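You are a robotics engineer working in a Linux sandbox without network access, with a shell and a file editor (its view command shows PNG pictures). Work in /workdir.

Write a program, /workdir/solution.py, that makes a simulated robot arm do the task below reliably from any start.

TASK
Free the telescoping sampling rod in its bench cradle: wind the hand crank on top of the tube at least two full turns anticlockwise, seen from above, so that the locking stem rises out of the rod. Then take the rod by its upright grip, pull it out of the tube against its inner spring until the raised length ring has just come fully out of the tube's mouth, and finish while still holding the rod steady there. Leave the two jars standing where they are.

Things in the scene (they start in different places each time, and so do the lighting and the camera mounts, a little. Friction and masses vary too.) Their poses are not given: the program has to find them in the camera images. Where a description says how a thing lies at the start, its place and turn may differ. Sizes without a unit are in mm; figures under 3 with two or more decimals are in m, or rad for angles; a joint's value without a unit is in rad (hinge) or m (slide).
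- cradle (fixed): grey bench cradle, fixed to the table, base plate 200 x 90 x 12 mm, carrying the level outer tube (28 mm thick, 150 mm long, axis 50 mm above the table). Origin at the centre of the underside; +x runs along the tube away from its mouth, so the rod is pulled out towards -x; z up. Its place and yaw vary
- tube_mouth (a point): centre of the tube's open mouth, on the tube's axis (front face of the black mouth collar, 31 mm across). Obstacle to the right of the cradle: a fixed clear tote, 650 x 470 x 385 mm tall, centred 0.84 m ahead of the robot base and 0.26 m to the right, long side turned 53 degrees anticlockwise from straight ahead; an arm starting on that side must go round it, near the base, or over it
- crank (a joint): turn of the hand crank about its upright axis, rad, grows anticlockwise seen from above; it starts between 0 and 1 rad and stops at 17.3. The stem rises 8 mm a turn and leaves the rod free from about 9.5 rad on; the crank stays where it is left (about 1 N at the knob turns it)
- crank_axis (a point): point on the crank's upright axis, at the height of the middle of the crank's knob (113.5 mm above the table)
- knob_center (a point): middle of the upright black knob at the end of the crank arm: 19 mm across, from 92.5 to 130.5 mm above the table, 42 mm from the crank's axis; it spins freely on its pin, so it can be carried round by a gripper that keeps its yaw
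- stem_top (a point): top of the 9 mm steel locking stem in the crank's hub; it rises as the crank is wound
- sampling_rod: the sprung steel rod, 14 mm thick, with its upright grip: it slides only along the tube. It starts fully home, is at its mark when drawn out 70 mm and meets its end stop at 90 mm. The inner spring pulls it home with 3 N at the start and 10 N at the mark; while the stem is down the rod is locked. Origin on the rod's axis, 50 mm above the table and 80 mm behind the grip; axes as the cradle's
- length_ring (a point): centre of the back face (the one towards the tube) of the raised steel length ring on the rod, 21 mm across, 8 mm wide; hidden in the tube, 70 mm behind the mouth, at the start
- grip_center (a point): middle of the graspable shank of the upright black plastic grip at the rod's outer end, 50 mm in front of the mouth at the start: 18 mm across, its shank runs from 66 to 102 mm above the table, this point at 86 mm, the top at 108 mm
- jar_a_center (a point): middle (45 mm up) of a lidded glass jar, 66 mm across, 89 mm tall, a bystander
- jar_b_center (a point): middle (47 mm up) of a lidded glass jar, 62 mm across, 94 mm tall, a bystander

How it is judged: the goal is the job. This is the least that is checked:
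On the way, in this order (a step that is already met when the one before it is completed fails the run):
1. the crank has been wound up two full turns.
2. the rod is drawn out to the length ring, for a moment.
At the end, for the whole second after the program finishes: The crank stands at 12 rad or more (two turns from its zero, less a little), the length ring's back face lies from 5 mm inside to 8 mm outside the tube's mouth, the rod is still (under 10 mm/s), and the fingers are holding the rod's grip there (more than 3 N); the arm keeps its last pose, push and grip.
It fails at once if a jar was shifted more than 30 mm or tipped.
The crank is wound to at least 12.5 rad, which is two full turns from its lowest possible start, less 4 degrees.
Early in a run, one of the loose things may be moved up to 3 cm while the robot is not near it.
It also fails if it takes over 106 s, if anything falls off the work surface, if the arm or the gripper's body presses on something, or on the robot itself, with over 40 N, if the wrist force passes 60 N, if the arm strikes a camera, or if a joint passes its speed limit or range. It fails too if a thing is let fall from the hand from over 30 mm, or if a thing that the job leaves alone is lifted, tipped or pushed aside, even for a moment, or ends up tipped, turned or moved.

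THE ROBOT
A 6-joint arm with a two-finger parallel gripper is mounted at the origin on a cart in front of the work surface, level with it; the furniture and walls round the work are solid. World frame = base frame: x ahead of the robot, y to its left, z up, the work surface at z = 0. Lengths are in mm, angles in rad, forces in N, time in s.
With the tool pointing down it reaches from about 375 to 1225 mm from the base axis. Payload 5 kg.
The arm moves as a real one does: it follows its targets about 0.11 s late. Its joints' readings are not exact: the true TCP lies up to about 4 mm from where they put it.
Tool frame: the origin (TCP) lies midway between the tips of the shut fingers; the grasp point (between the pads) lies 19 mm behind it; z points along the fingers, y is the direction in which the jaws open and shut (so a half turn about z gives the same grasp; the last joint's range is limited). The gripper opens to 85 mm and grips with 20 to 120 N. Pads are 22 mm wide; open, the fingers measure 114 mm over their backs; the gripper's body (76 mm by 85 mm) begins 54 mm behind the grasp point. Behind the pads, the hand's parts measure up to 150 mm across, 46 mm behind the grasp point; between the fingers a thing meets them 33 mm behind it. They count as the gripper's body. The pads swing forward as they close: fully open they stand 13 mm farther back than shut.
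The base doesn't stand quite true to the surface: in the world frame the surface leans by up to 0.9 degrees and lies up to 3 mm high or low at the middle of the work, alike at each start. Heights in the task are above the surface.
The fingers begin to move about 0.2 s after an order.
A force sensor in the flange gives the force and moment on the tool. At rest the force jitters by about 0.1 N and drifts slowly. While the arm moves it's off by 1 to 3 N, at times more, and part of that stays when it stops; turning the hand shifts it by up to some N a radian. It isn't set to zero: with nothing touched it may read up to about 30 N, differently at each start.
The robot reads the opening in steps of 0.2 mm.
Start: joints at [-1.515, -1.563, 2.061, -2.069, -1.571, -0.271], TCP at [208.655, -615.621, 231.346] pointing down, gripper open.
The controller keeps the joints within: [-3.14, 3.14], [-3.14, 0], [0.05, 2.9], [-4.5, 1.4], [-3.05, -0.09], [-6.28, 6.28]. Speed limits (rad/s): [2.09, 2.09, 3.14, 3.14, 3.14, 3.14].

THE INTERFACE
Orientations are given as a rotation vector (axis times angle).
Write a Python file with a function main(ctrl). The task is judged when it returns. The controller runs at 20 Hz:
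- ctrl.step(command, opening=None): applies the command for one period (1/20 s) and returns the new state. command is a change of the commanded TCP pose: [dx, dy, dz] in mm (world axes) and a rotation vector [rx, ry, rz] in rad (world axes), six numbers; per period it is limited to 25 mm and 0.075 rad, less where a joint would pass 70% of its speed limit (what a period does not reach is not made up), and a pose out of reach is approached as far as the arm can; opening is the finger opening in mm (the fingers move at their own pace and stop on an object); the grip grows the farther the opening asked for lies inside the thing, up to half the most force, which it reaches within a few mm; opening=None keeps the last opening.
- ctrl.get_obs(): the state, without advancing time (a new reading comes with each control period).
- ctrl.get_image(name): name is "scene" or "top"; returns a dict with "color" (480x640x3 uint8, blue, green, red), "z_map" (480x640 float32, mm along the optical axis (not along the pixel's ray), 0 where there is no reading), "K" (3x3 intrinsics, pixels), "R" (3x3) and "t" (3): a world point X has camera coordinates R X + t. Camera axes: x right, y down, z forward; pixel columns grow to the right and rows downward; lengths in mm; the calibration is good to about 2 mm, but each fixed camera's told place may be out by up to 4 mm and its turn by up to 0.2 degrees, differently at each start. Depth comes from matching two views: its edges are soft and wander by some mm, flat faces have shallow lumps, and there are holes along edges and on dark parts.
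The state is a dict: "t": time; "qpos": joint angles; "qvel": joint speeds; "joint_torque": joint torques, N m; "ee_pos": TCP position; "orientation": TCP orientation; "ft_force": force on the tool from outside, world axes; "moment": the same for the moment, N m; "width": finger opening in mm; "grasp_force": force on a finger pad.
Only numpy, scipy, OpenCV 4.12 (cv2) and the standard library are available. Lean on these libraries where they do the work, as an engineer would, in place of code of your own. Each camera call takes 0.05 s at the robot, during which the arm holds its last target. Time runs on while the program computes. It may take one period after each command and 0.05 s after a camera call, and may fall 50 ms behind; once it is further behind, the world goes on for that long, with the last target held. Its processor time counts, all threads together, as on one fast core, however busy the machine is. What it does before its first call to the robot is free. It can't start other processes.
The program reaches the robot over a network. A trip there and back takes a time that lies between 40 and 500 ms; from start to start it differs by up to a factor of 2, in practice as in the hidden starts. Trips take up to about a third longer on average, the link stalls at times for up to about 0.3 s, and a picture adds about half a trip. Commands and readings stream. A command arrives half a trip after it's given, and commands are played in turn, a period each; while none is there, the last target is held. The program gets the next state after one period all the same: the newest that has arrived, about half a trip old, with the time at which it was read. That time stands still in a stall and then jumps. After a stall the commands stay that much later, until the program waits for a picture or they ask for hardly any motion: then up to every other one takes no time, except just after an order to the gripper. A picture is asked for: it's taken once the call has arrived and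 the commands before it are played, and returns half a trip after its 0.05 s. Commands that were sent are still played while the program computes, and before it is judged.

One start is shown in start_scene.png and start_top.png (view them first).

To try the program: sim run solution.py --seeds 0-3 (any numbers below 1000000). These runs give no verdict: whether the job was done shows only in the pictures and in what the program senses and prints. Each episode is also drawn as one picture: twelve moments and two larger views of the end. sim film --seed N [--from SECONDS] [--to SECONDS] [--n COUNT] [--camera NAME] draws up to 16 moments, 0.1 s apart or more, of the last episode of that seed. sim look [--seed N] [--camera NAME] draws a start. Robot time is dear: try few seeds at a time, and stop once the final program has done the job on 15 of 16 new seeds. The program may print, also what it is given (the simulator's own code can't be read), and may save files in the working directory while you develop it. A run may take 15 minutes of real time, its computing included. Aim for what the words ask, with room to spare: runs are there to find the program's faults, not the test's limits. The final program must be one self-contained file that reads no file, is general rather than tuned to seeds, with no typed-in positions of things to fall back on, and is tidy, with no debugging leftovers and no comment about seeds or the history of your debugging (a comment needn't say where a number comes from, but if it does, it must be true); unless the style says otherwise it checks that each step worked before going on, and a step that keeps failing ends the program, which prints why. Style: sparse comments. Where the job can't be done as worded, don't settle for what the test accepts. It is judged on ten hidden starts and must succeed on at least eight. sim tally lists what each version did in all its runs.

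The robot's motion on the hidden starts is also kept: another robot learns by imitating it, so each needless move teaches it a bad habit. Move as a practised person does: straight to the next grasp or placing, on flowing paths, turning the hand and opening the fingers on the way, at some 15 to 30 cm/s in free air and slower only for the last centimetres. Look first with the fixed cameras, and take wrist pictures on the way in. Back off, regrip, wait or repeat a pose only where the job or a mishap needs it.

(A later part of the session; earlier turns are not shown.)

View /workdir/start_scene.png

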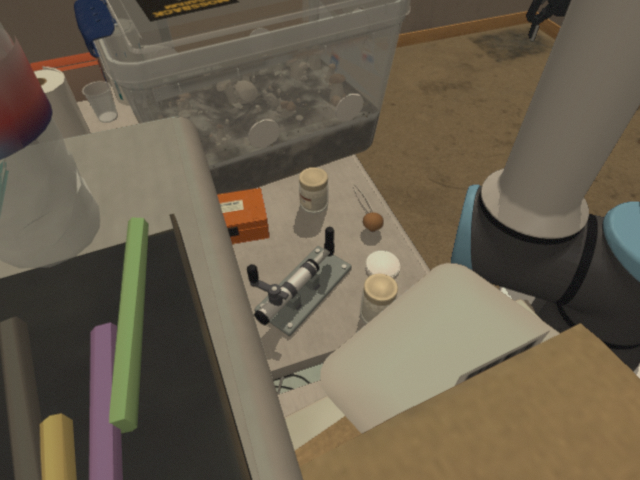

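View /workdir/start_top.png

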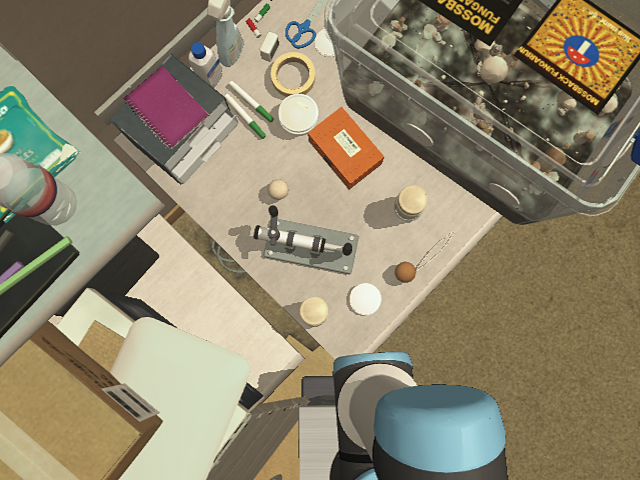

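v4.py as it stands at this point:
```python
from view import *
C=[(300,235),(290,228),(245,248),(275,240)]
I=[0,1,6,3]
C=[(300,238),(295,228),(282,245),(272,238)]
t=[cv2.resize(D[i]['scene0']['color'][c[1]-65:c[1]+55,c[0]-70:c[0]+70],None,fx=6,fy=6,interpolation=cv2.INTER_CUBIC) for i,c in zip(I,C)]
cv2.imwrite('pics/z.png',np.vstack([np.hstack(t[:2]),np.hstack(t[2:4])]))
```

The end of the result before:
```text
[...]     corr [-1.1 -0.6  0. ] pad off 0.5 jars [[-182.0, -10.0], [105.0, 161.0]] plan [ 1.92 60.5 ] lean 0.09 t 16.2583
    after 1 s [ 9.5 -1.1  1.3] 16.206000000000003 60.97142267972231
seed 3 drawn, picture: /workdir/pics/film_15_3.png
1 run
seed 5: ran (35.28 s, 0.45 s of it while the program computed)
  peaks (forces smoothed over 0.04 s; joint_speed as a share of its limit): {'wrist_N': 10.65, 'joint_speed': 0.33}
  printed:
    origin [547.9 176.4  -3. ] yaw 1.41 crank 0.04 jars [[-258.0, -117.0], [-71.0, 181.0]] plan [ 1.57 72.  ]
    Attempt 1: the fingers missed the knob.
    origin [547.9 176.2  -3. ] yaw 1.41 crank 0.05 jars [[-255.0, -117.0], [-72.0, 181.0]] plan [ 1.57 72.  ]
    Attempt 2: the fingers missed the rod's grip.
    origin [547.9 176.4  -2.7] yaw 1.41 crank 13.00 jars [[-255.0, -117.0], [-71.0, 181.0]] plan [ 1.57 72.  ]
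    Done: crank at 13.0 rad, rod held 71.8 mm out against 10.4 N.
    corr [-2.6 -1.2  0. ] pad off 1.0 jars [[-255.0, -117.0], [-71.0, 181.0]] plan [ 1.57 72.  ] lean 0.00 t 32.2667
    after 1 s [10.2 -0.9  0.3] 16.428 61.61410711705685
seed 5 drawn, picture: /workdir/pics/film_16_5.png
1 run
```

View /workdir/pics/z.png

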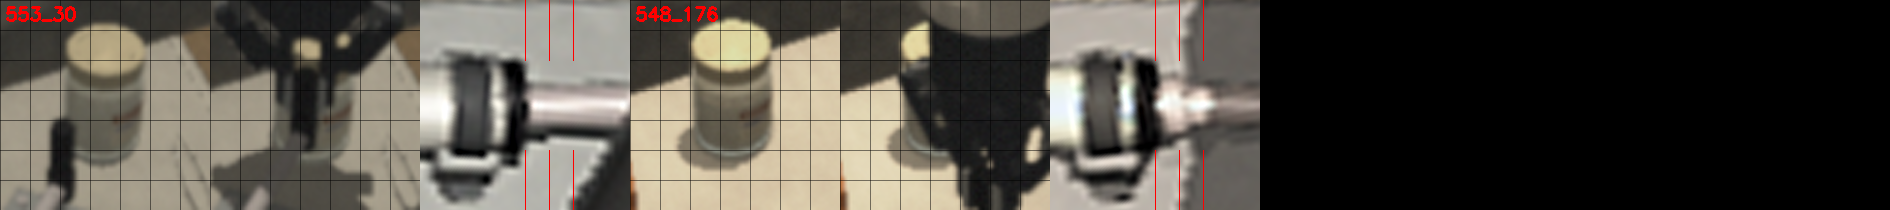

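```bash
cd /workdir; sed -n '1,36p;/^class Cradle/,$p' solution.py; awk 'length>120' solution.py; python3 -m pyflakes solution.py
```

```text
"""Wind the cradle's crank two turns, then draw the sampling rod out to its length ring and hold it.

Lengths are in mm, angles in rad, forces in N. "Local" means the cradle's frame.
"""
import cv2
import numpy as np
from scipy import interpolate, ndimage, optimize
from scipy.spatial.transform import Rotation

cv2.setNumThreads(1)

DT = 0.05
UP = np.array([0.0, 0.0, 1.0])
STIFFNESS = 18.0  # N/mm between the reported TCP and a thing held
FORCE_LIMIT = 35.0
ATTEMPTS = 3

CRANK_X, CRANK_RADIUS = 80.0, 42.0
GRIP_X, GRIP_RADIUS = -80.0, 9.0
MARK = 70.0
JAR_RADIUS, LID_RADIUS = 33.0, 31.0
TOTE_CENTRE, TOTE_LENGTH, TOTE_WIDTH, TOTE_YAW = np.array([840.0, -260.0, 0.0]), 650.0, 470.0, np.radians(53)
PAD_WIDTH, FINGER_THICKNESS = 22.0, 14.5

WINDING = 4 * np.pi + 0.4
WINDING_RATE = 2.6
SMOOTHING = 0.075  # s; the arm's lag shrinks a circle as a low-pass filter of this time constant would
DRAW = MARK + 2.0
GIVE = 1.0  # of the arm and the pads under the spring's pull
KNOB_GRASP_Z, GRIP_GRASP_Z, HOVER_Z = 106.0, 78.0, 155.0
WIDE, NARROW, SHUT = 48.0, 33.0, 10.0


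class Failure(Exception):
    """The job cannot go on."""

class Cradle:
    """What is known of the cradle and of the jars round it."""

    def __init__(self):
        self.crank, self.crank_goal = 0.5, None
        self.correction = np.zeros(3)  # local shift from where it is seen to where it is felt
        self.origin = self.axes = self.top_frame = None
        self.jars = []

    def survey(self, ctrl):
        top, scene = View(ctrl.get_image("top")), View(ctrl.get_image("scene"))
        pose = locate_cradle(top, self.crank, doubt=0.6 if self.crank_goal is None else 1.6)
        self.crank = pose[3]
        if self.crank_goal is None:
            self.crank_goal = self.crank + WINDING
        self.top_frame = frame(pose, top.plane)
        self.jars = find_jars(top, *self.top_frame)
        plane = top.plane
        second = relocate(scene, pose)
        if second is not None:
            self.merge_jars(find_jars(scene, *frame(second, scene.plane)))
            pose, plane = (pose + second) / 2, (plane + scene.plane) / 2
        self.origin, self.axes = frame(pose, plane)

    def merge_jars(self, seen):
        """Average sightings that agree; a jar seen somewhat apart has been moved."""
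        for jar in seen:
            gaps = [np.linalg.norm(jar - known) for known in self.jars]
            if min(gaps, default=np.inf) < 50:
                known = self.jars.pop(np.argmin(gaps))
                jar = (jar + known) / 2 if min(gaps) < 6 else jar
            self.jars.append(jar)

    @property
    def wound(self):
        return self.crank > self.crank_goal - 0.3

    def world(self, point):
        return self.origin + self.axes @ (point + self.correction)

    def local(self, point):
        return (point - self.origin) @ self.axes - self.correction

    def hand(self, jaws, lean=0.0):
        """Orientation of a hand pointing down, jaws along the local heading `jaws`, leaning about them."""
        y = heading(jaws)
        return (Rotation.from_matrix(self.axes @ np.c_[np.cross(y, -UP), y, -UP])
                * Rotation.from_rotvec([0, lean, 0]))

    def jaws(self, turn):
        """Local heading of the jaws of a hand so turned."""
        x, y, _ = turn.as_matrix()[:, 1] @ self.axes
        return np.arctan2(y, x)


# Motion

def timed_path(points, blends, speed, accel=700.0):
    """One point per period along a polyline with rounded corners, slow for the last centimetres."""
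    points = np.array(points)
    u = np.linspace(0, 1, 30)[:, None]
    line = [points[:1]]
    for before, corner, after, blend in zip(points, points[1:], points[2:], blends):
        a, b = (corner + (p - corner) * min(0.49, blend / np.linalg.norm(p - corner)) for p in (before, after))
        line.append((1 - u) ** 2 * a + 2 * u * (1 - u) * corner + u ** 2 * b)
    line = np.vstack(line + [points[-1:]])
    along = np.r_[0, np.cumsum(np.linalg.norm(np.diff(line, axis=0), axis=1))]
    s, ds = np.linspace(0, along[-1], int(along[-1]) + 3, retstep=True)
    line = interpolate.make_interp_spline(along, line, k=1)(s)
    bend = np.linalg.norm(np.gradient(np.gradient(line, ds, axis=0), ds, axis=0), axis=1)
    bend = ndimage.uniform_filter1d(bend, 7) + 1e-6
    v2 = np.minimum(np.minimum(speed, 30 + 3 * (s[-1] - s)) ** 2, accel / bend)
    v2[[0, -1]] = 0
    ramp = 2 * accel * s
    v2 = np.minimum.accumulate(v2 - ramp) + ramp
    v2 = np.minimum.accumulate((v2 + ramp)[::-1])[::-1] - ramp
    v = np.sqrt(v2.clip(0))
    t = np.r_[0, np.cumsum(2 * ds / (v[1:] + v[:-1]))]
    return interpolate.make_interp_spline(t, line, k=1)(np.linspace(0, t[-1], int(t[-1] / DT) + 2)[1:])


class Arm:
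    def __init__(self, ctrl):
        self.ctrl = ctrl
        self.state = ctrl.get_obs()
        self.target = np.array(self.state["ee_pos"], float)
        self.turn = Rotation.from_rotvec(self.state["orientation"])
        self.zero = np.array(self.state["ft_force"])

    @property
    def force(self):
        return self.state["ft_force"] - self.zero

    @property
    def relaxed(self):
        """Where the TCP would stand with no force on the thing it holds."""
        return self.state["ee_pos"] + self.force / STIFFNESS

    @property
    def holding(self):
        return self.state["grasp_force"] > 20 and 14 < self.state["width"] < 23

    def step(self, target=None, turn=None, opening=None):
        target = self.target if target is None else target
        turn = self.turn if turn is None else turn
        self.state = self.ctrl.step(np.r_[target - self.target, (turn * self.turn.inv()).as_rotvec()], opening)
        self.target, self.turn = np.array(target), turn

    def check_force(self, doing):
        if np.linalg.norm(self.force) > FORCE_LIMIT:
            raise Mishap(f"met {np.linalg.norm(self.force):.0f} N while {doing}")

    def travel(self, corners, blends, turn, opening, speed=280.0, guarded=True):
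        start = self.turn
        swing = (turn * start.inv()).as_rotvec()
        path = timed_path([self.target, *corners], blends, speed)
        turning = max(0.75 * len(path), np.linalg.norm(swing) / 0.04)
        for i in range(max(len(path), int(np.ceil(turning)))):
            turned = Rotation.from_rotvec(swing * ease((i + 1) / turning)) * start
            self.step(path[min(i, len(path) - 1)], turned, opening)
            if guarded:
                self.check_force("travelling")

    def grasp(self, opened, what):
        for _ in range(50):
            self.step(opening=SHUT)
            if self.state["width"] > opened - 2:
                self.zero = np.array(self.state["ft_force"])
            if self.holding:
                return
            if self.state["width"] < SHUT + 2:
                break
        raise Mishap(f"the fingers missed the {what}")

    def release(self, periods=4):
        for _ in range(periods):
            self.step(opening=NARROW)


def jaws_near(angle, present):
    """Of the jaw headings that give the same grasp, the one nearest the present one."""
    return present + (angle - present + np.pi / 2) % np.pi - np.pi / 2


def tote_corner():
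    """The tote's corner nearest the robot, and the outward normal of its side facing the cradle."""
    normal = heading(TOTE_YAW + np.pi / 2)
    return TOTE_CENTRE - TOTE_LENGTH / 2 * heading(TOTE_YAW) + TOTE_WIDTH / 2 * normal, normal


def gateway():
    """Waypoint between the robot's base and the tote."""
    corner, _ = tote_corner()
    return corner * (1 - 160 / np.linalg.norm(corner)) + UP * (HOVER_Z + 40)


def fly_to(arm, cradle, grasp, turn, opening):
    """Go from the tote's side of the cell down onto a local grasp point."""
    corners, blends = [cradle.world([*grasp[:2], HOVER_Z]), cradle.world(grasp)], [20]
    if arm.target[1] < gateway()[1] - 20:
        corners, blends = [gateway(), *corners], [200, *blends]
    arm.travel(corners, blends, turn, opening)


def back_off(arm, cradle):
    """Let go, and clear the cameras' view of the cradle."""
    if arm.target[1] < gateway()[1] + 20:
        return
    if arm.state["width"] < NARROW - 2:
        arm.release(periods=10)
    x, y, z = cradle.local(arm.target)
    arm.travel([cradle.world([x, y, max(HOVER_Z, z + 5)]), gateway()], [15], arm.turn, None, guarded=False)


# The job

def jar_gaps(jars, jaws, draws):
    """Least gap between a jar and the rod's grip or the fingers on it, at each draw."""
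    gaps = np.full(len(draws), np.inf)
    half_span = np.where(draws > 0, GRIP_RADIUS, NARROW / 2) + FINGER_THICKNESS
    for jar in jars:
        offset = np.c_[jar[0] - GRIP_X + draws, np.full(len(draws), jar[1])]
        along = np.abs(offset @ heading(jaws)[:2]) - half_span
        across = np.abs(offset @ heading(jaws + np.pi / 2)[:2]) - PAD_WIDTH / 2
        fingers = np.hypot(along.clip(0), across.clip(0)) - LID_RADIUS
        gaps = np.minimum.reduce([gaps, fingers, np.linalg.norm(offset, axis=1) - GRIP_RADIUS - JAR_RADIUS])
    return gaps


def plan_draw(cradle):
    """Jaw heading for the rod's grip, square to the rod unless a jar is close, and how far the rod is free to come."""
    draws = np.linspace(0, DRAW, 145)

    def merit(jaws):
        gaps = jar_gaps(cradle.jars, jaws, draws)
        return gaps.clip(max=12).min() + gaps.clip(max=12).mean() - abs(jaws - np.pi / 2)

    jaws = max(np.radians(np.arange(0, 181, 10)), key=merit)
    touching = draws[jar_gaps(cradle.jars, jaws, draws) < 0.5]
    return jaws, touching.min(initial=DRAW)


def lean_from_tote(cradle, jaws):
    """Lean about the jaws that keeps the wrist clear of the tote when the rod is out."""
    corner, normal = tote_corner()
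    shortfall = 85 - (cradle.world([GRIP_X - DRAW, 0, GRIP_GRASP_Z]) - corner) @ normal
    away = -cradle.hand(jaws).as_matrix()[:, 0] @ normal
    return np.copysign(np.clip(shortfall / (200 * abs(away) + 1), 0, 0.25), away)


class CrankFilter:
    """Kalman filter for the crank's axis (local x, y) and the knob's offset across the pads."""

    def __init__(self):
        self.x = np.array([CRANK_X, 0.0, 0.0])
        self.cov = np.eye(3) * 4.0 ** 2

    @property
    def axis(self):
        return np.array([self.x[0], self.x[1], KNOB_GRASP_Z])

    def offset(self, jaws):
        return self.x[2] * heading(jaws + np.pi / 2)

    def angle(self, tcp, jaws, near):
        x, y, _ = tcp + self.offset(jaws) - self.axis
        return near + (np.arctan2(x, -y) - near + np.pi) % (2 * np.pi) - np.pi

    def update(self, tcp, jaws):
        spoke = (tcp + self.offset(jaws) - self.axis)[:2]
        radius = np.linalg.norm(spoke)
        slope = np.r_[-spoke, spoke @ heading(jaws + np.pi / 2)[:2]] / radius
        self.cov += np.eye(3) * 0.03 ** 2
        gain = self.cov @ slope / (slope @ self.cov @ slope + 0.3 ** 2)
        self.x += gain * (CRANK_RADIUS - radius)
        self.cov -= np.outer(gain, slope @ self.cov)


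def wind_crank(arm, cradle):
    # The jaws shut along the knob's circle, where the crank gives way to any error of position.
    first_jaws = jaws_near(cradle.crank, cradle.jaws(arm.turn))
    last_jaws = jaws_near(plan_draw(cradle)[0], first_jaws)
    knob = knob_at(cradle.crank, KNOB_GRASP_Z)
    fly_to(arm, cradle, knob, cradle.hand(first_jaws), WIDE)
    arm.grasp(WIDE, "knob")

    model = CrankFilter()
    start = angle = cradle.crank
    tcp, jaws, rate = knob, first_jaws, 0.0
    while angle < cradle.crank_goal - 0.01:
        felt, felt_jaws = cradle.local(arm.relaxed), cradle.jaws(Rotation.from_rotvec(arm.state["orientation"]))
        model.update(felt, felt_jaws)
        cradle.crank = model.angle(felt, felt_jaws, cradle.crank)
        angle = model.angle(tcp, jaws, angle)
        # Slow until the first part of the arc has shown where the axis is.
        rate = min(WINDING_RATE, rate + 4 * DT, 0.45 + 5 * (cradle.crank - start) ** 2,
                   np.sqrt(10 * max(cradle.crank_goal - angle, 0)))
        angle += rate * DT
        share = (angle - start - 1) / max(cradle.crank_goal - start - 1, 3)
        jaws = first_jaws + (last_jaws - first_jaws) * ease(share)
        spoke = CRANK_RADIUS * np.hypot(1, SMOOTHING * rate) * heading(angle - np.pi / 2)
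        tcp = model.axis + spoke - model.offset(jaws)
        arm.step(cradle.world(tcp), cradle.hand(jaws))
        arm.check_force("winding")
        if not arm.holding:
            raise Mishap("the knob slipped from the fingers")
    arm.release()
    cradle.merge_jars(find_jars(View(arm.ctrl.get_image("top")), *cradle.top_frame))
    arm.step()
    cradle.crank = model.angle(cradle.local(arm.state["ee_pos"]), jaws, cradle.crank)
    cradle.correction[:2] += model.x[:2] - [CRANK_X, 0]
    if not cradle.wound:
        raise Mishap("the crank fell short of two turns")


def slide_rod(arm, out, distance, guarded=True):
    """Move the hand along the rod's direction `out`, giving way across it."""
    start = arm.target @ out
    for draw in timed_path([[0.0], [distance]], [], speed=90.0, accel=300.0)[:, 0]:
        target = arm.target + 0.15 * (arm.relaxed - arm.target)
        arm.step(target + (start + draw - target @ out) * out)
        if guarded:
            arm.check_force("drawing the rod")


def draw_rod(arm, cradle):
    jaws, free = plan_draw(cradle)
    if free < 10:
        raise Failure("a jar stands against the rod's grip")
    jaws = jaws_near(jaws, cradle.jaws(arm.turn))
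    turn = cradle.hand(jaws, lean_from_tote(cradle, jaws))
    grip = np.array([GRIP_X, 0, GRIP_GRASP_Z])
    here = cradle.local(arm.target)
    if here[2] < HOVER_Z:
        corners = [[*here[:2], HOVER_Z], [GRIP_X, 0, HOVER_Z - 15], grip]
        arm.travel([cradle.world(c) for c in corners], [18, 20], turn, NARROW)
    else:
        fly_to(arm, cradle, grip, turn, NARROW)
    arm.grasp(NARROW, "rod's grip")

    out = -cradle.axes[:, 0]
    home = arm.target @ out
    try:
        slide_rod(arm, out, free + GIVE)
        for _ in range(30):
            arm.step()
            if abs((arm.target - arm.state["ee_pos"]) @ out) < 1 and np.abs(arm.state["qvel"]).max() < 0.01:
                break
        pull = -arm.force @ out
        expected = 3 + 7 * free / MARK
        if not arm.holding or not 0.5 * expected < pull < 2 * expected:
            raise Mishap(f"the rod pulls with {pull:.1f} N, not about {expected:.0f} N")
    except Mishap:
        slide_rod(arm, out, home - arm.target @ out, guarded=False)
        raise
    drawn = arm.relaxed @ out - home
    if free < MARK:
        raise Failure(f"a jar stands in the rod's way; holding the rod short of it, {drawn:.0f} of {MARK:.0f} mm out")
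    if not MARK - 1 < drawn < MARK + 5:
        raise Failure(f"the rod is held {drawn:.1f} mm out, not at its mark")
    print(f"Done: crank at {cradle.crank:.1f} rad, rod held {drawn:.1f} mm out against {pull:.1f} N.")


def main(ctrl):
    arm, cradle = Arm(ctrl), Cradle()
    for attempt in range(ATTEMPTS):
        try:
            if attempt:
                back_off(arm, cradle)
            cradle.survey(ctrl)
            if not cradle.wound:
                wind_crank(arm, cradle)
            draw_rod(arm, cradle)
            return
        except Mishap as mishap:
            print(f"Attempt {attempt + 1}: {mishap}.")
        except Failure as failure:
            print(f"Stopped: {failure}.")
            return
    print(f"Stopped: {ATTEMPTS} attempts failed.")
```

```bash
cd /workdir; sim run solution.py --seeds 1000-1007 | grep -v drawn; cat > mont.py <<'E'
import glob,sys,cv2,numpy as np
T=[]
for s in range(int(sys.argv[1]),int(sys.argv[2])+1):
    im=cv2.imread(sorted(glob.glob(f'pics/film_*_{s}.png'))[-1]);H=im.shape[0]-450
    a=im[H+150:H+290,220:400];b=im[H+140:H+320,830:990]
    a=cv2.resize(a,(514,400),interpolation=cv2.INTER_CUBIC);b=cv2.resize(b,(356,400),interpolation=cv2.INTER_CUBIC)
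    cv2.putText(a,str(s),(5,25),0,.8,(0,0,255),2);T.append(np.hstack([a,b]))
cv2.imwrite('pics/z.png',np.vstack([np.hstack(T[i:i+2]) for i in range(0,len(T),2)]))
E
python3 mont.py 1000 1007
```

View /workdir/pics/z.png

```text
seed 1000: ran (17.71 s, 0.12 s of it while the program computed)
  peaks (forces smoothed over 0.04 s; joint_speed as a share of its limit): {'wrist_N': 10.59, 'joint_speed': 0.32}
  printed:
    Done: crank at 13.5 rad, rod held 71.7 mm out against 10.8 N.
seed 1001: ran (17.8 s, 0.15 s of it while the program computed)
  peaks (forces smoothed over 0.04 s; joint_speed as a share of its limit): {'wrist_N': 11.47, 'joint_speed': 0.32}
  printed:
    Done: crank at 13.0 rad, rod held 71.5 mm out against 10.0 N.
seed 1002: ran (17.55 s, 0.12 s of it while the program computed)
  peaks (forces smoothed over 0.04 s; joint_speed as a share of its limit): {'wrist_N': 11.06, 'joint_speed': 0.34}
  printed:
    Done: crank at 13.3 rad, rod held 71.7 mm out against 11.0 N.
seed 1003: ran (17.85 s, 0.14 s of it while the program computed)
  peaks (forces smoothed over 0.04 s; joint_speed as a share of its limit): {'wrist_N': 14.06, 'joint_speed': 0.35}
  printed:
    Done: crank at 13.7 rad, rod held 71.7 mm out against 10.9 N.
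seed 1004: ran (17.91 s, 0.13 s of it while the program computed)
  peaks (forces smoothed over 0.04 s; joint_speed as a share of its limit): {'wrist_N': 10.56, 'joint_speed': 0.4}
  printed:
    Done: crank at 13.6 rad, rod held 71.6 mm out against 11.0 N.
seed 1005: ran (18.07 s, 0.12 s of it while the program computed)
  peaks (forces smoothed over 0.04 s; joint_speed as a share of its limit): {'wrist_N': 10.68, 'joint_speed': 0.34}
  printed:
    Done: crank at 13.8 rad, rod held 71.5 mm out against 10.9 N.
seed 1006: ran (18.53 s, 0.12 s of it while the program computed)
  peaks (forces smoothed over 0.04 s; joint_speed as a share of its limit): {'wrist_N': 14.9, 'joint_speed': 0.38}
  printed:
    Done: crank at 13.8 rad, rod held 71.8 mm out against 10.9 N.
seed 1007: ran (18.03 s, 0.11 s of it while the program computed)
  peaks (forces smoothed over 0.04 s; joint_speed as a share of its limit): {'wrist_N': 10.52, 'joint_speed': 0.42}
  printed:
    Done: crank at 13.6 rad, rod held 71.8 mm out against 10.7 N.
8 run
```

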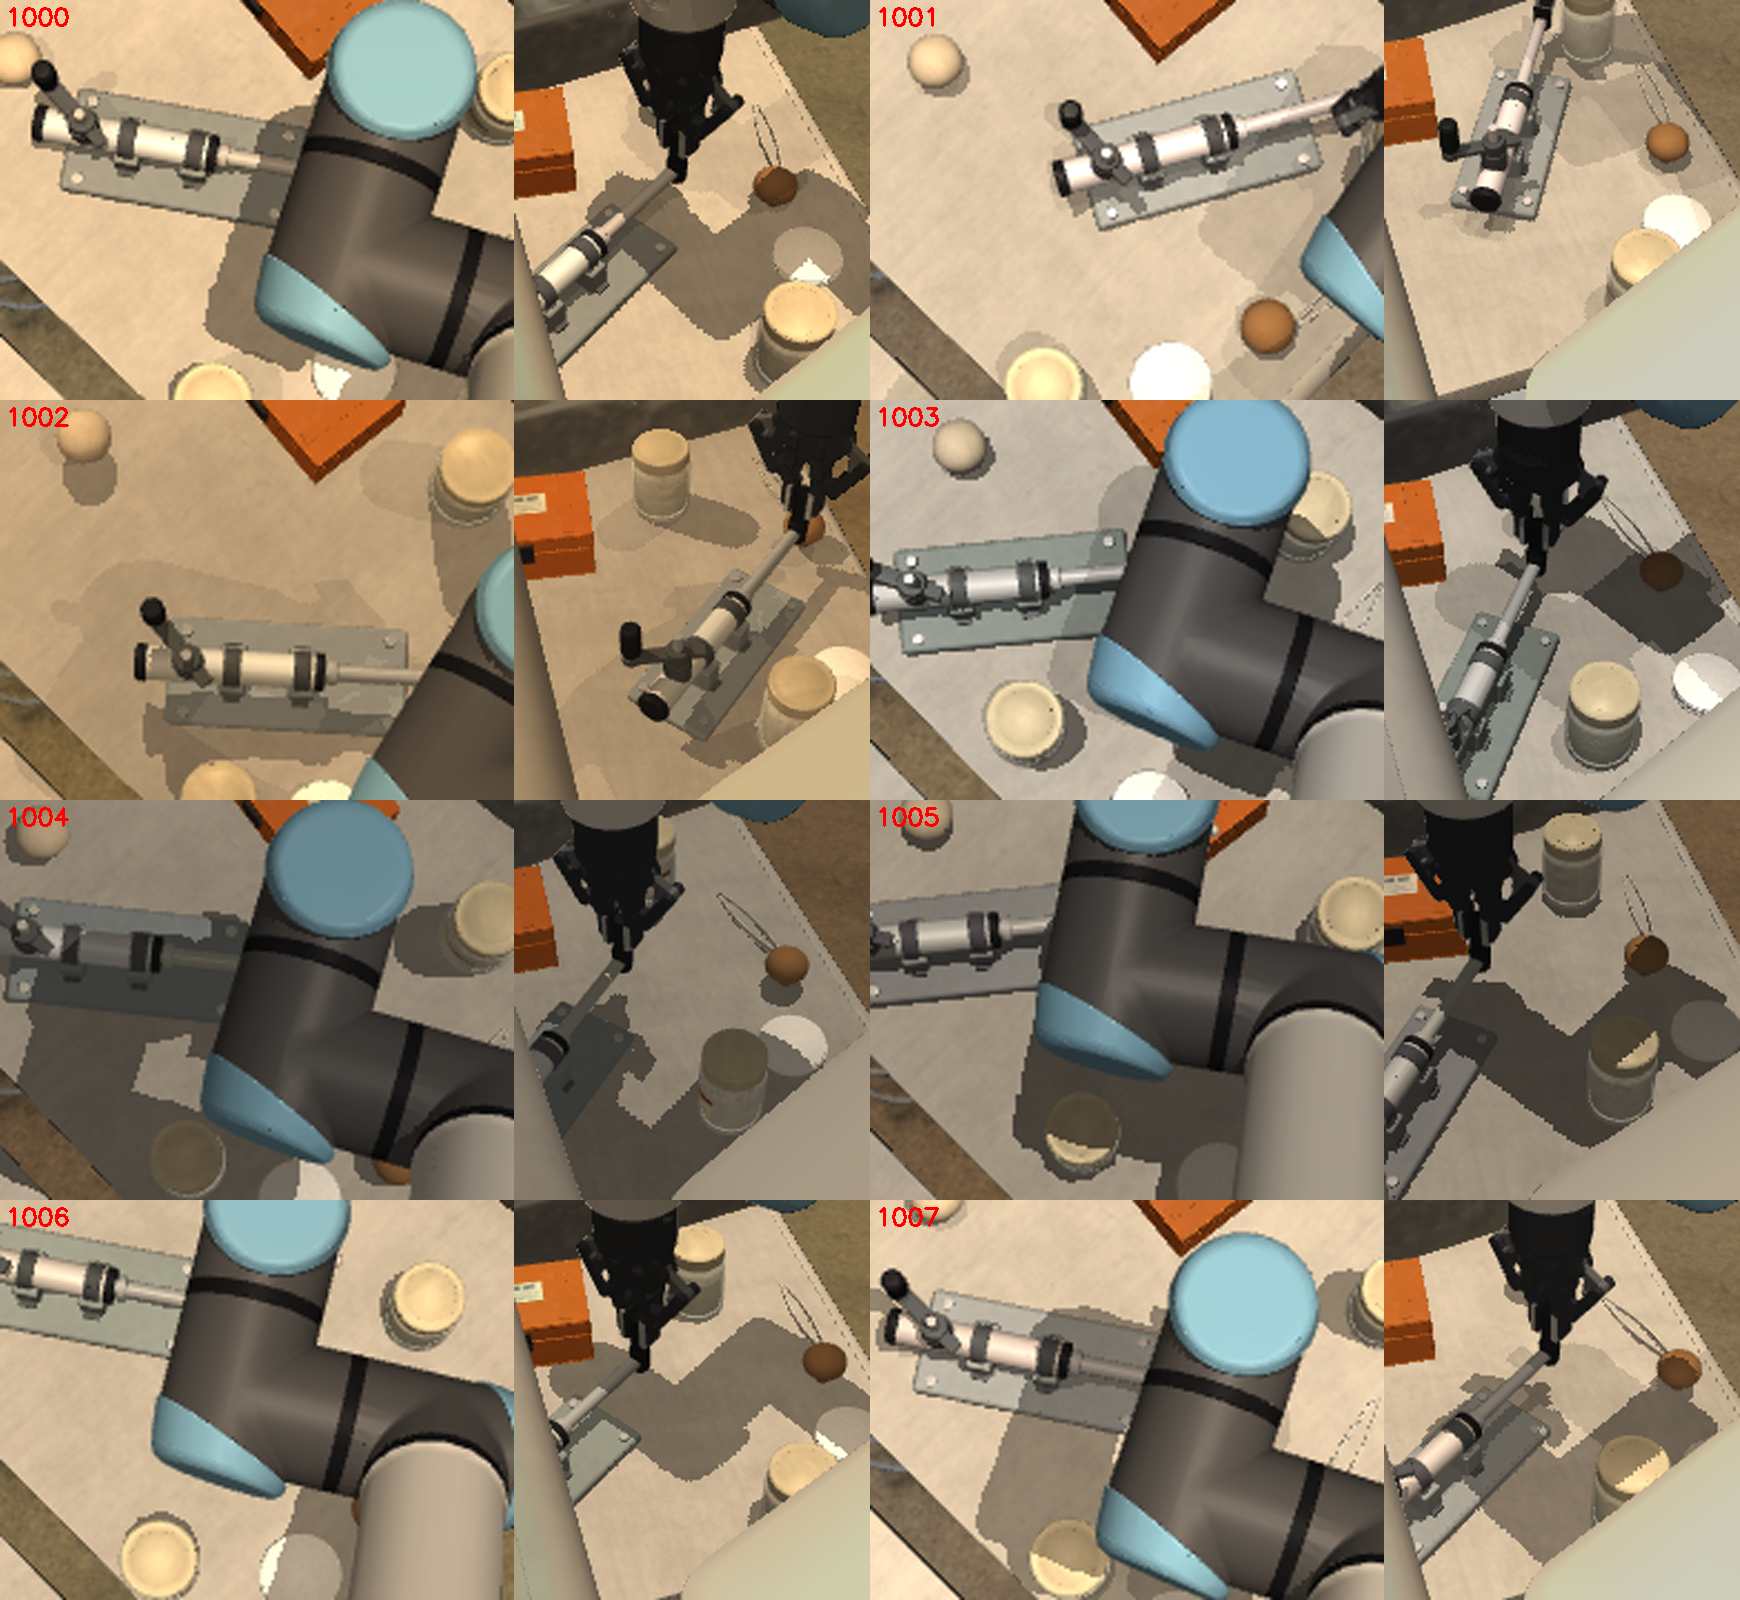

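```bash
cd /workdir; sim film --seed 1002 --from 14 --to 17.5 --n 4 --camera scene; sim run solution.py --seeds 1008-1015 | grep -v drawn; python3 mont.py 1008 1015; ls -t pics | head -12
```

View /workdir/pics/z.png

```text
picture: /workdir/pics/part_0_1002.png
seed 1008: ran (17.88 s, 0.11 s of it while the program computed)
  peaks (forces smoothed over 0.04 s; joint_speed as a share of its limit): {'wrist_N': 9.52, 'joint_speed': 0.33}
  printed:
    Stopped: a jar stands in the rod's way; holding the rod short of it, 50 of 70 mm out.
seed 1009: ran (17.91 s, 0.12 s of it while the program computed)
  peaks (forces smoothed over 0.04 s; joint_speed as a share of its limit): {'wrist_N': 17.47, 'joint_speed': 0.38}
  printed:
    Done: crank at 13.8 rad, rod held 71.8 mm out against 11.0 N.
seed 1010: ran (17.71 s, 0.14 s of it while the program computed)
  peaks (forces smoothed over 0.04 s; joint_speed as a share of its limit): {'wrist_N': 11.29, 'joint_speed': 0.33}
  printed:
    Done: crank at 13.8 rad, rod held 71.5 mm out against 10.9 N.
seed 1011: ran (18.22 s, 0.14 s of it while the program computed)
  peaks (forces smoothed over 0.04 s; joint_speed as a share of its limit): {'wrist_N': 12.74, 'joint_speed': 0.32}
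  printed:
    Done: crank at 13.1 rad, rod held 71.8 mm out against 11.4 N.
seed 1012: ran (18.15 s, 0.14 s of it while the program computed)
  peaks (forces smoothed over 0.04 s; joint_speed as a share of its limit): {'wrist_N': 11.33, 'joint_speed': 0.37}
  printed:
    Done: crank at 13.5 rad, rod held 71.7 mm out against 11.2 N.
seed 1013: ran (18.07 s, 0.11 s of it while the program computed)
  peaks (forces smoothed over 0.04 s; joint_speed as a share of its limit): {'wrist_N': 13.31, 'joint_speed': 0.38}
  printed:
    Done: crank at 13.7 rad, rod held 71.8 mm out against 11.4 N.
seed 1014: ran (17.39 s, 0.16 s of it while the program computed)
  peaks (forces smoothed over 0.04 s; joint_speed as a share of its limit): {'wrist_N': 9.95, 'joint_speed': 0.36}
  printed:
    Stopped: a jar stands in the rod's way; holding the rod short of it, 40 of 70 mm out.
seed 1015: ran (17.75 s, 0.15 s of it while the program computed)
  peaks (forces smoothed over 0.04 s; joint_speed as a share of its limit): {'wrist_N': 18.47, 'joint_speed': 0.31}
  printed:
    Done: crank at 13.0 rad, rod held 71.7 mm out against 10.8 N.
8 run
z.png
film_32_1015.png
film_32_1014.png
film_32_1013.png
film_32_1012.png
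film_32_1011.png
film_32_1010.png
film_32_1009.png
film_32_1008.png
part_0_1002.png
film_24_1007.png
film_24_1006.png
```

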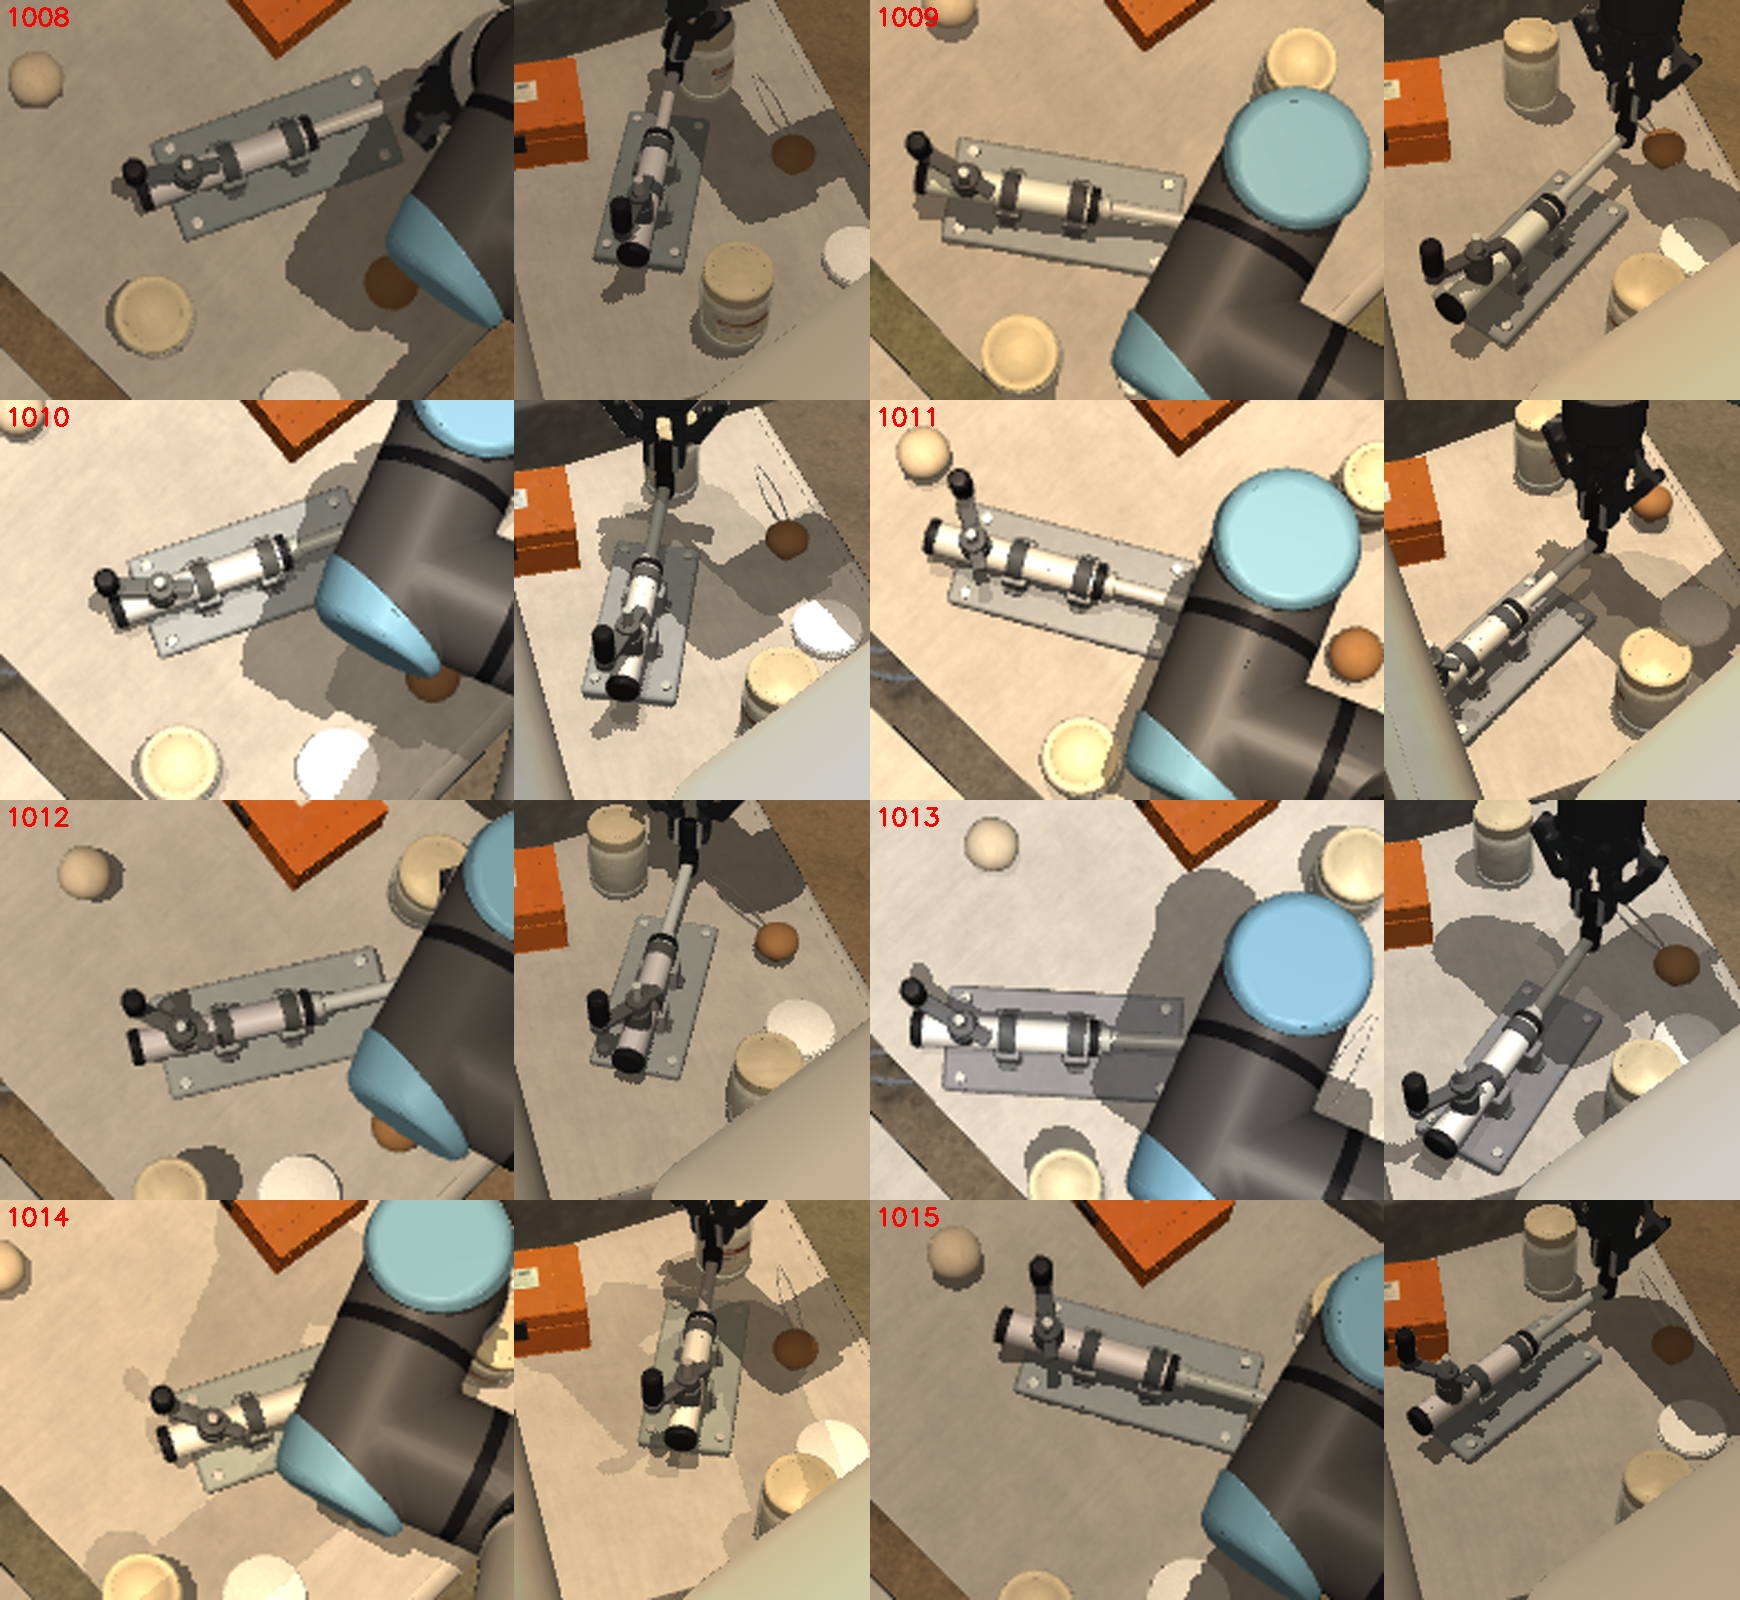

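```bash
cd /workdir; python3 - <<'E'
import subprocess,cv2,numpy as np
T=[]
for s in (1008,1014):
    f=subprocess.run(f'sim look --seed {s} --camera top',shell=True,capture_output=True,text=True).stdout.split()[-1]
    T.append(cv2.resize(cv2.imread(f)[140:280,260:460],None,fx=4.5,fy=4.5,interpolation=cv2.INTER_CUBIC))
cv2.imwrite('pics/z.png',np.hstack(T));print(cv2.imread('pics/part_0_1002.png').shape)
E
```

View /workdir/pics/z.png

View /workdir/pics/part_0_1002.png

```text
(900, 1200, 3)
```

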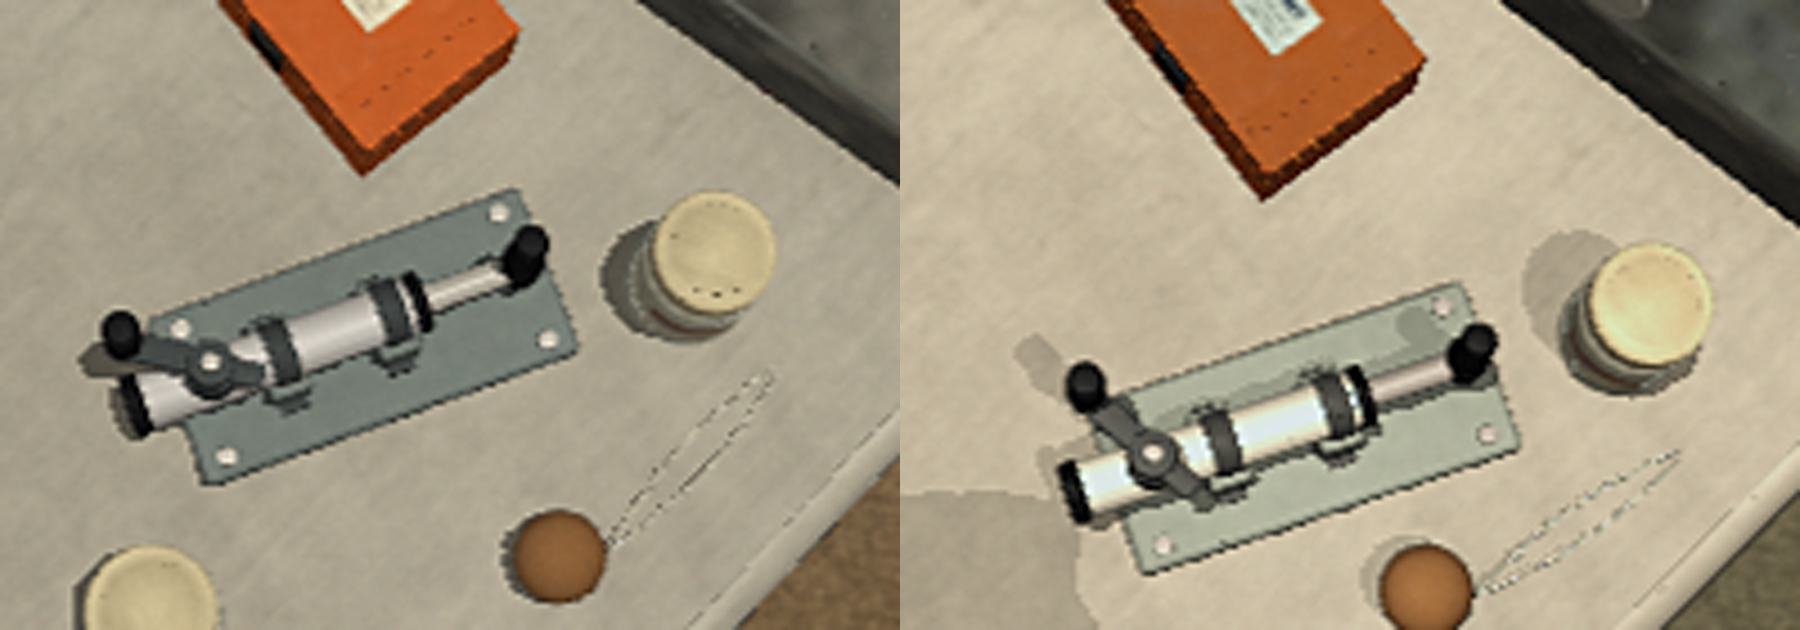

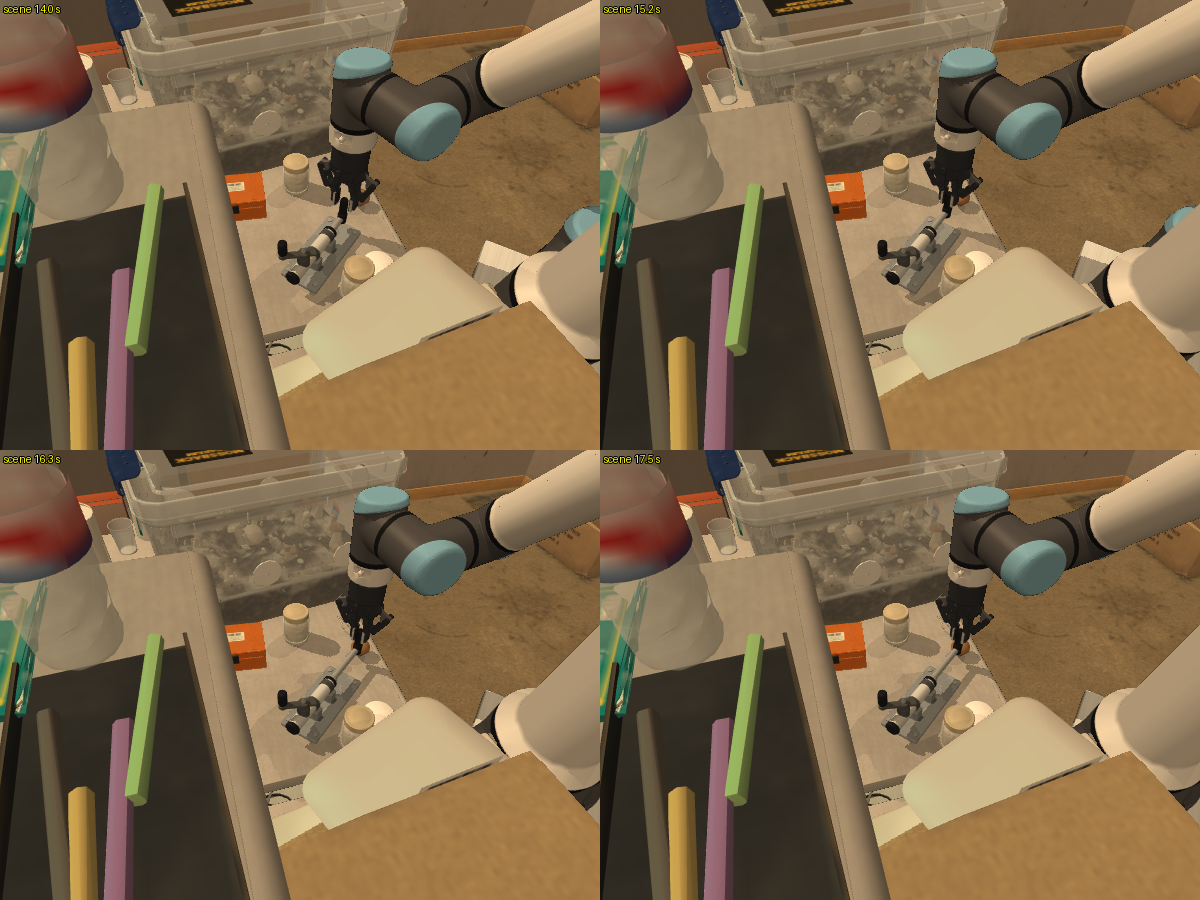

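```bash
cd /workdir; sim tally; mkdir -p dev; mv cap.py view.py v?.py t1.py per.py arm.py e1.* x.py y.py dbg.py inj.py show.py ends.py jar.py survey.py mont.py data logs dev/; rm -rf __pycache__; ls
```

```text
version 1, cap.py: 8 runs, on seeds 0-7; peak wrist force 0 N, highest fall 0 mm, largest shift of a thing to be left alone 0 mm
version 2, x.py: 1 runs, on seeds 1; peak wrist force 18 N, highest fall 0 mm, largest shift of a thing to be left alone 0 mm
version 3, x.py: 1 runs, on seeds 1; peak wrist force 20 N, highest fall 0 mm, largest shift of a thing to be left alone 0 mm
version 4, x.py: 4 runs, on seeds 15,31,53,71; peak wrist force 13 N, highest fall 0 mm, largest shift of a thing to be left alone 0 mm
version 5, x.py: 1 runs, on seeds 3; peak wrist force 10 N, highest fall 0 mm, largest shift of a thing to be left alone 0 mm
version 6, y.py: 1 runs, on seeds 5; peak wrist force 11 N, highest fall 0 mm, largest shift of a thing to be left alone 0 mm
version 7, solution.py as it stands: 16 runs, on seeds 1000-1015; peak wrist force 18 N, highest fall 0 mm, largest shift of a thing to be left alone 0 mm
dev
pics
solution.py
start_scene.png
start_top.png
```

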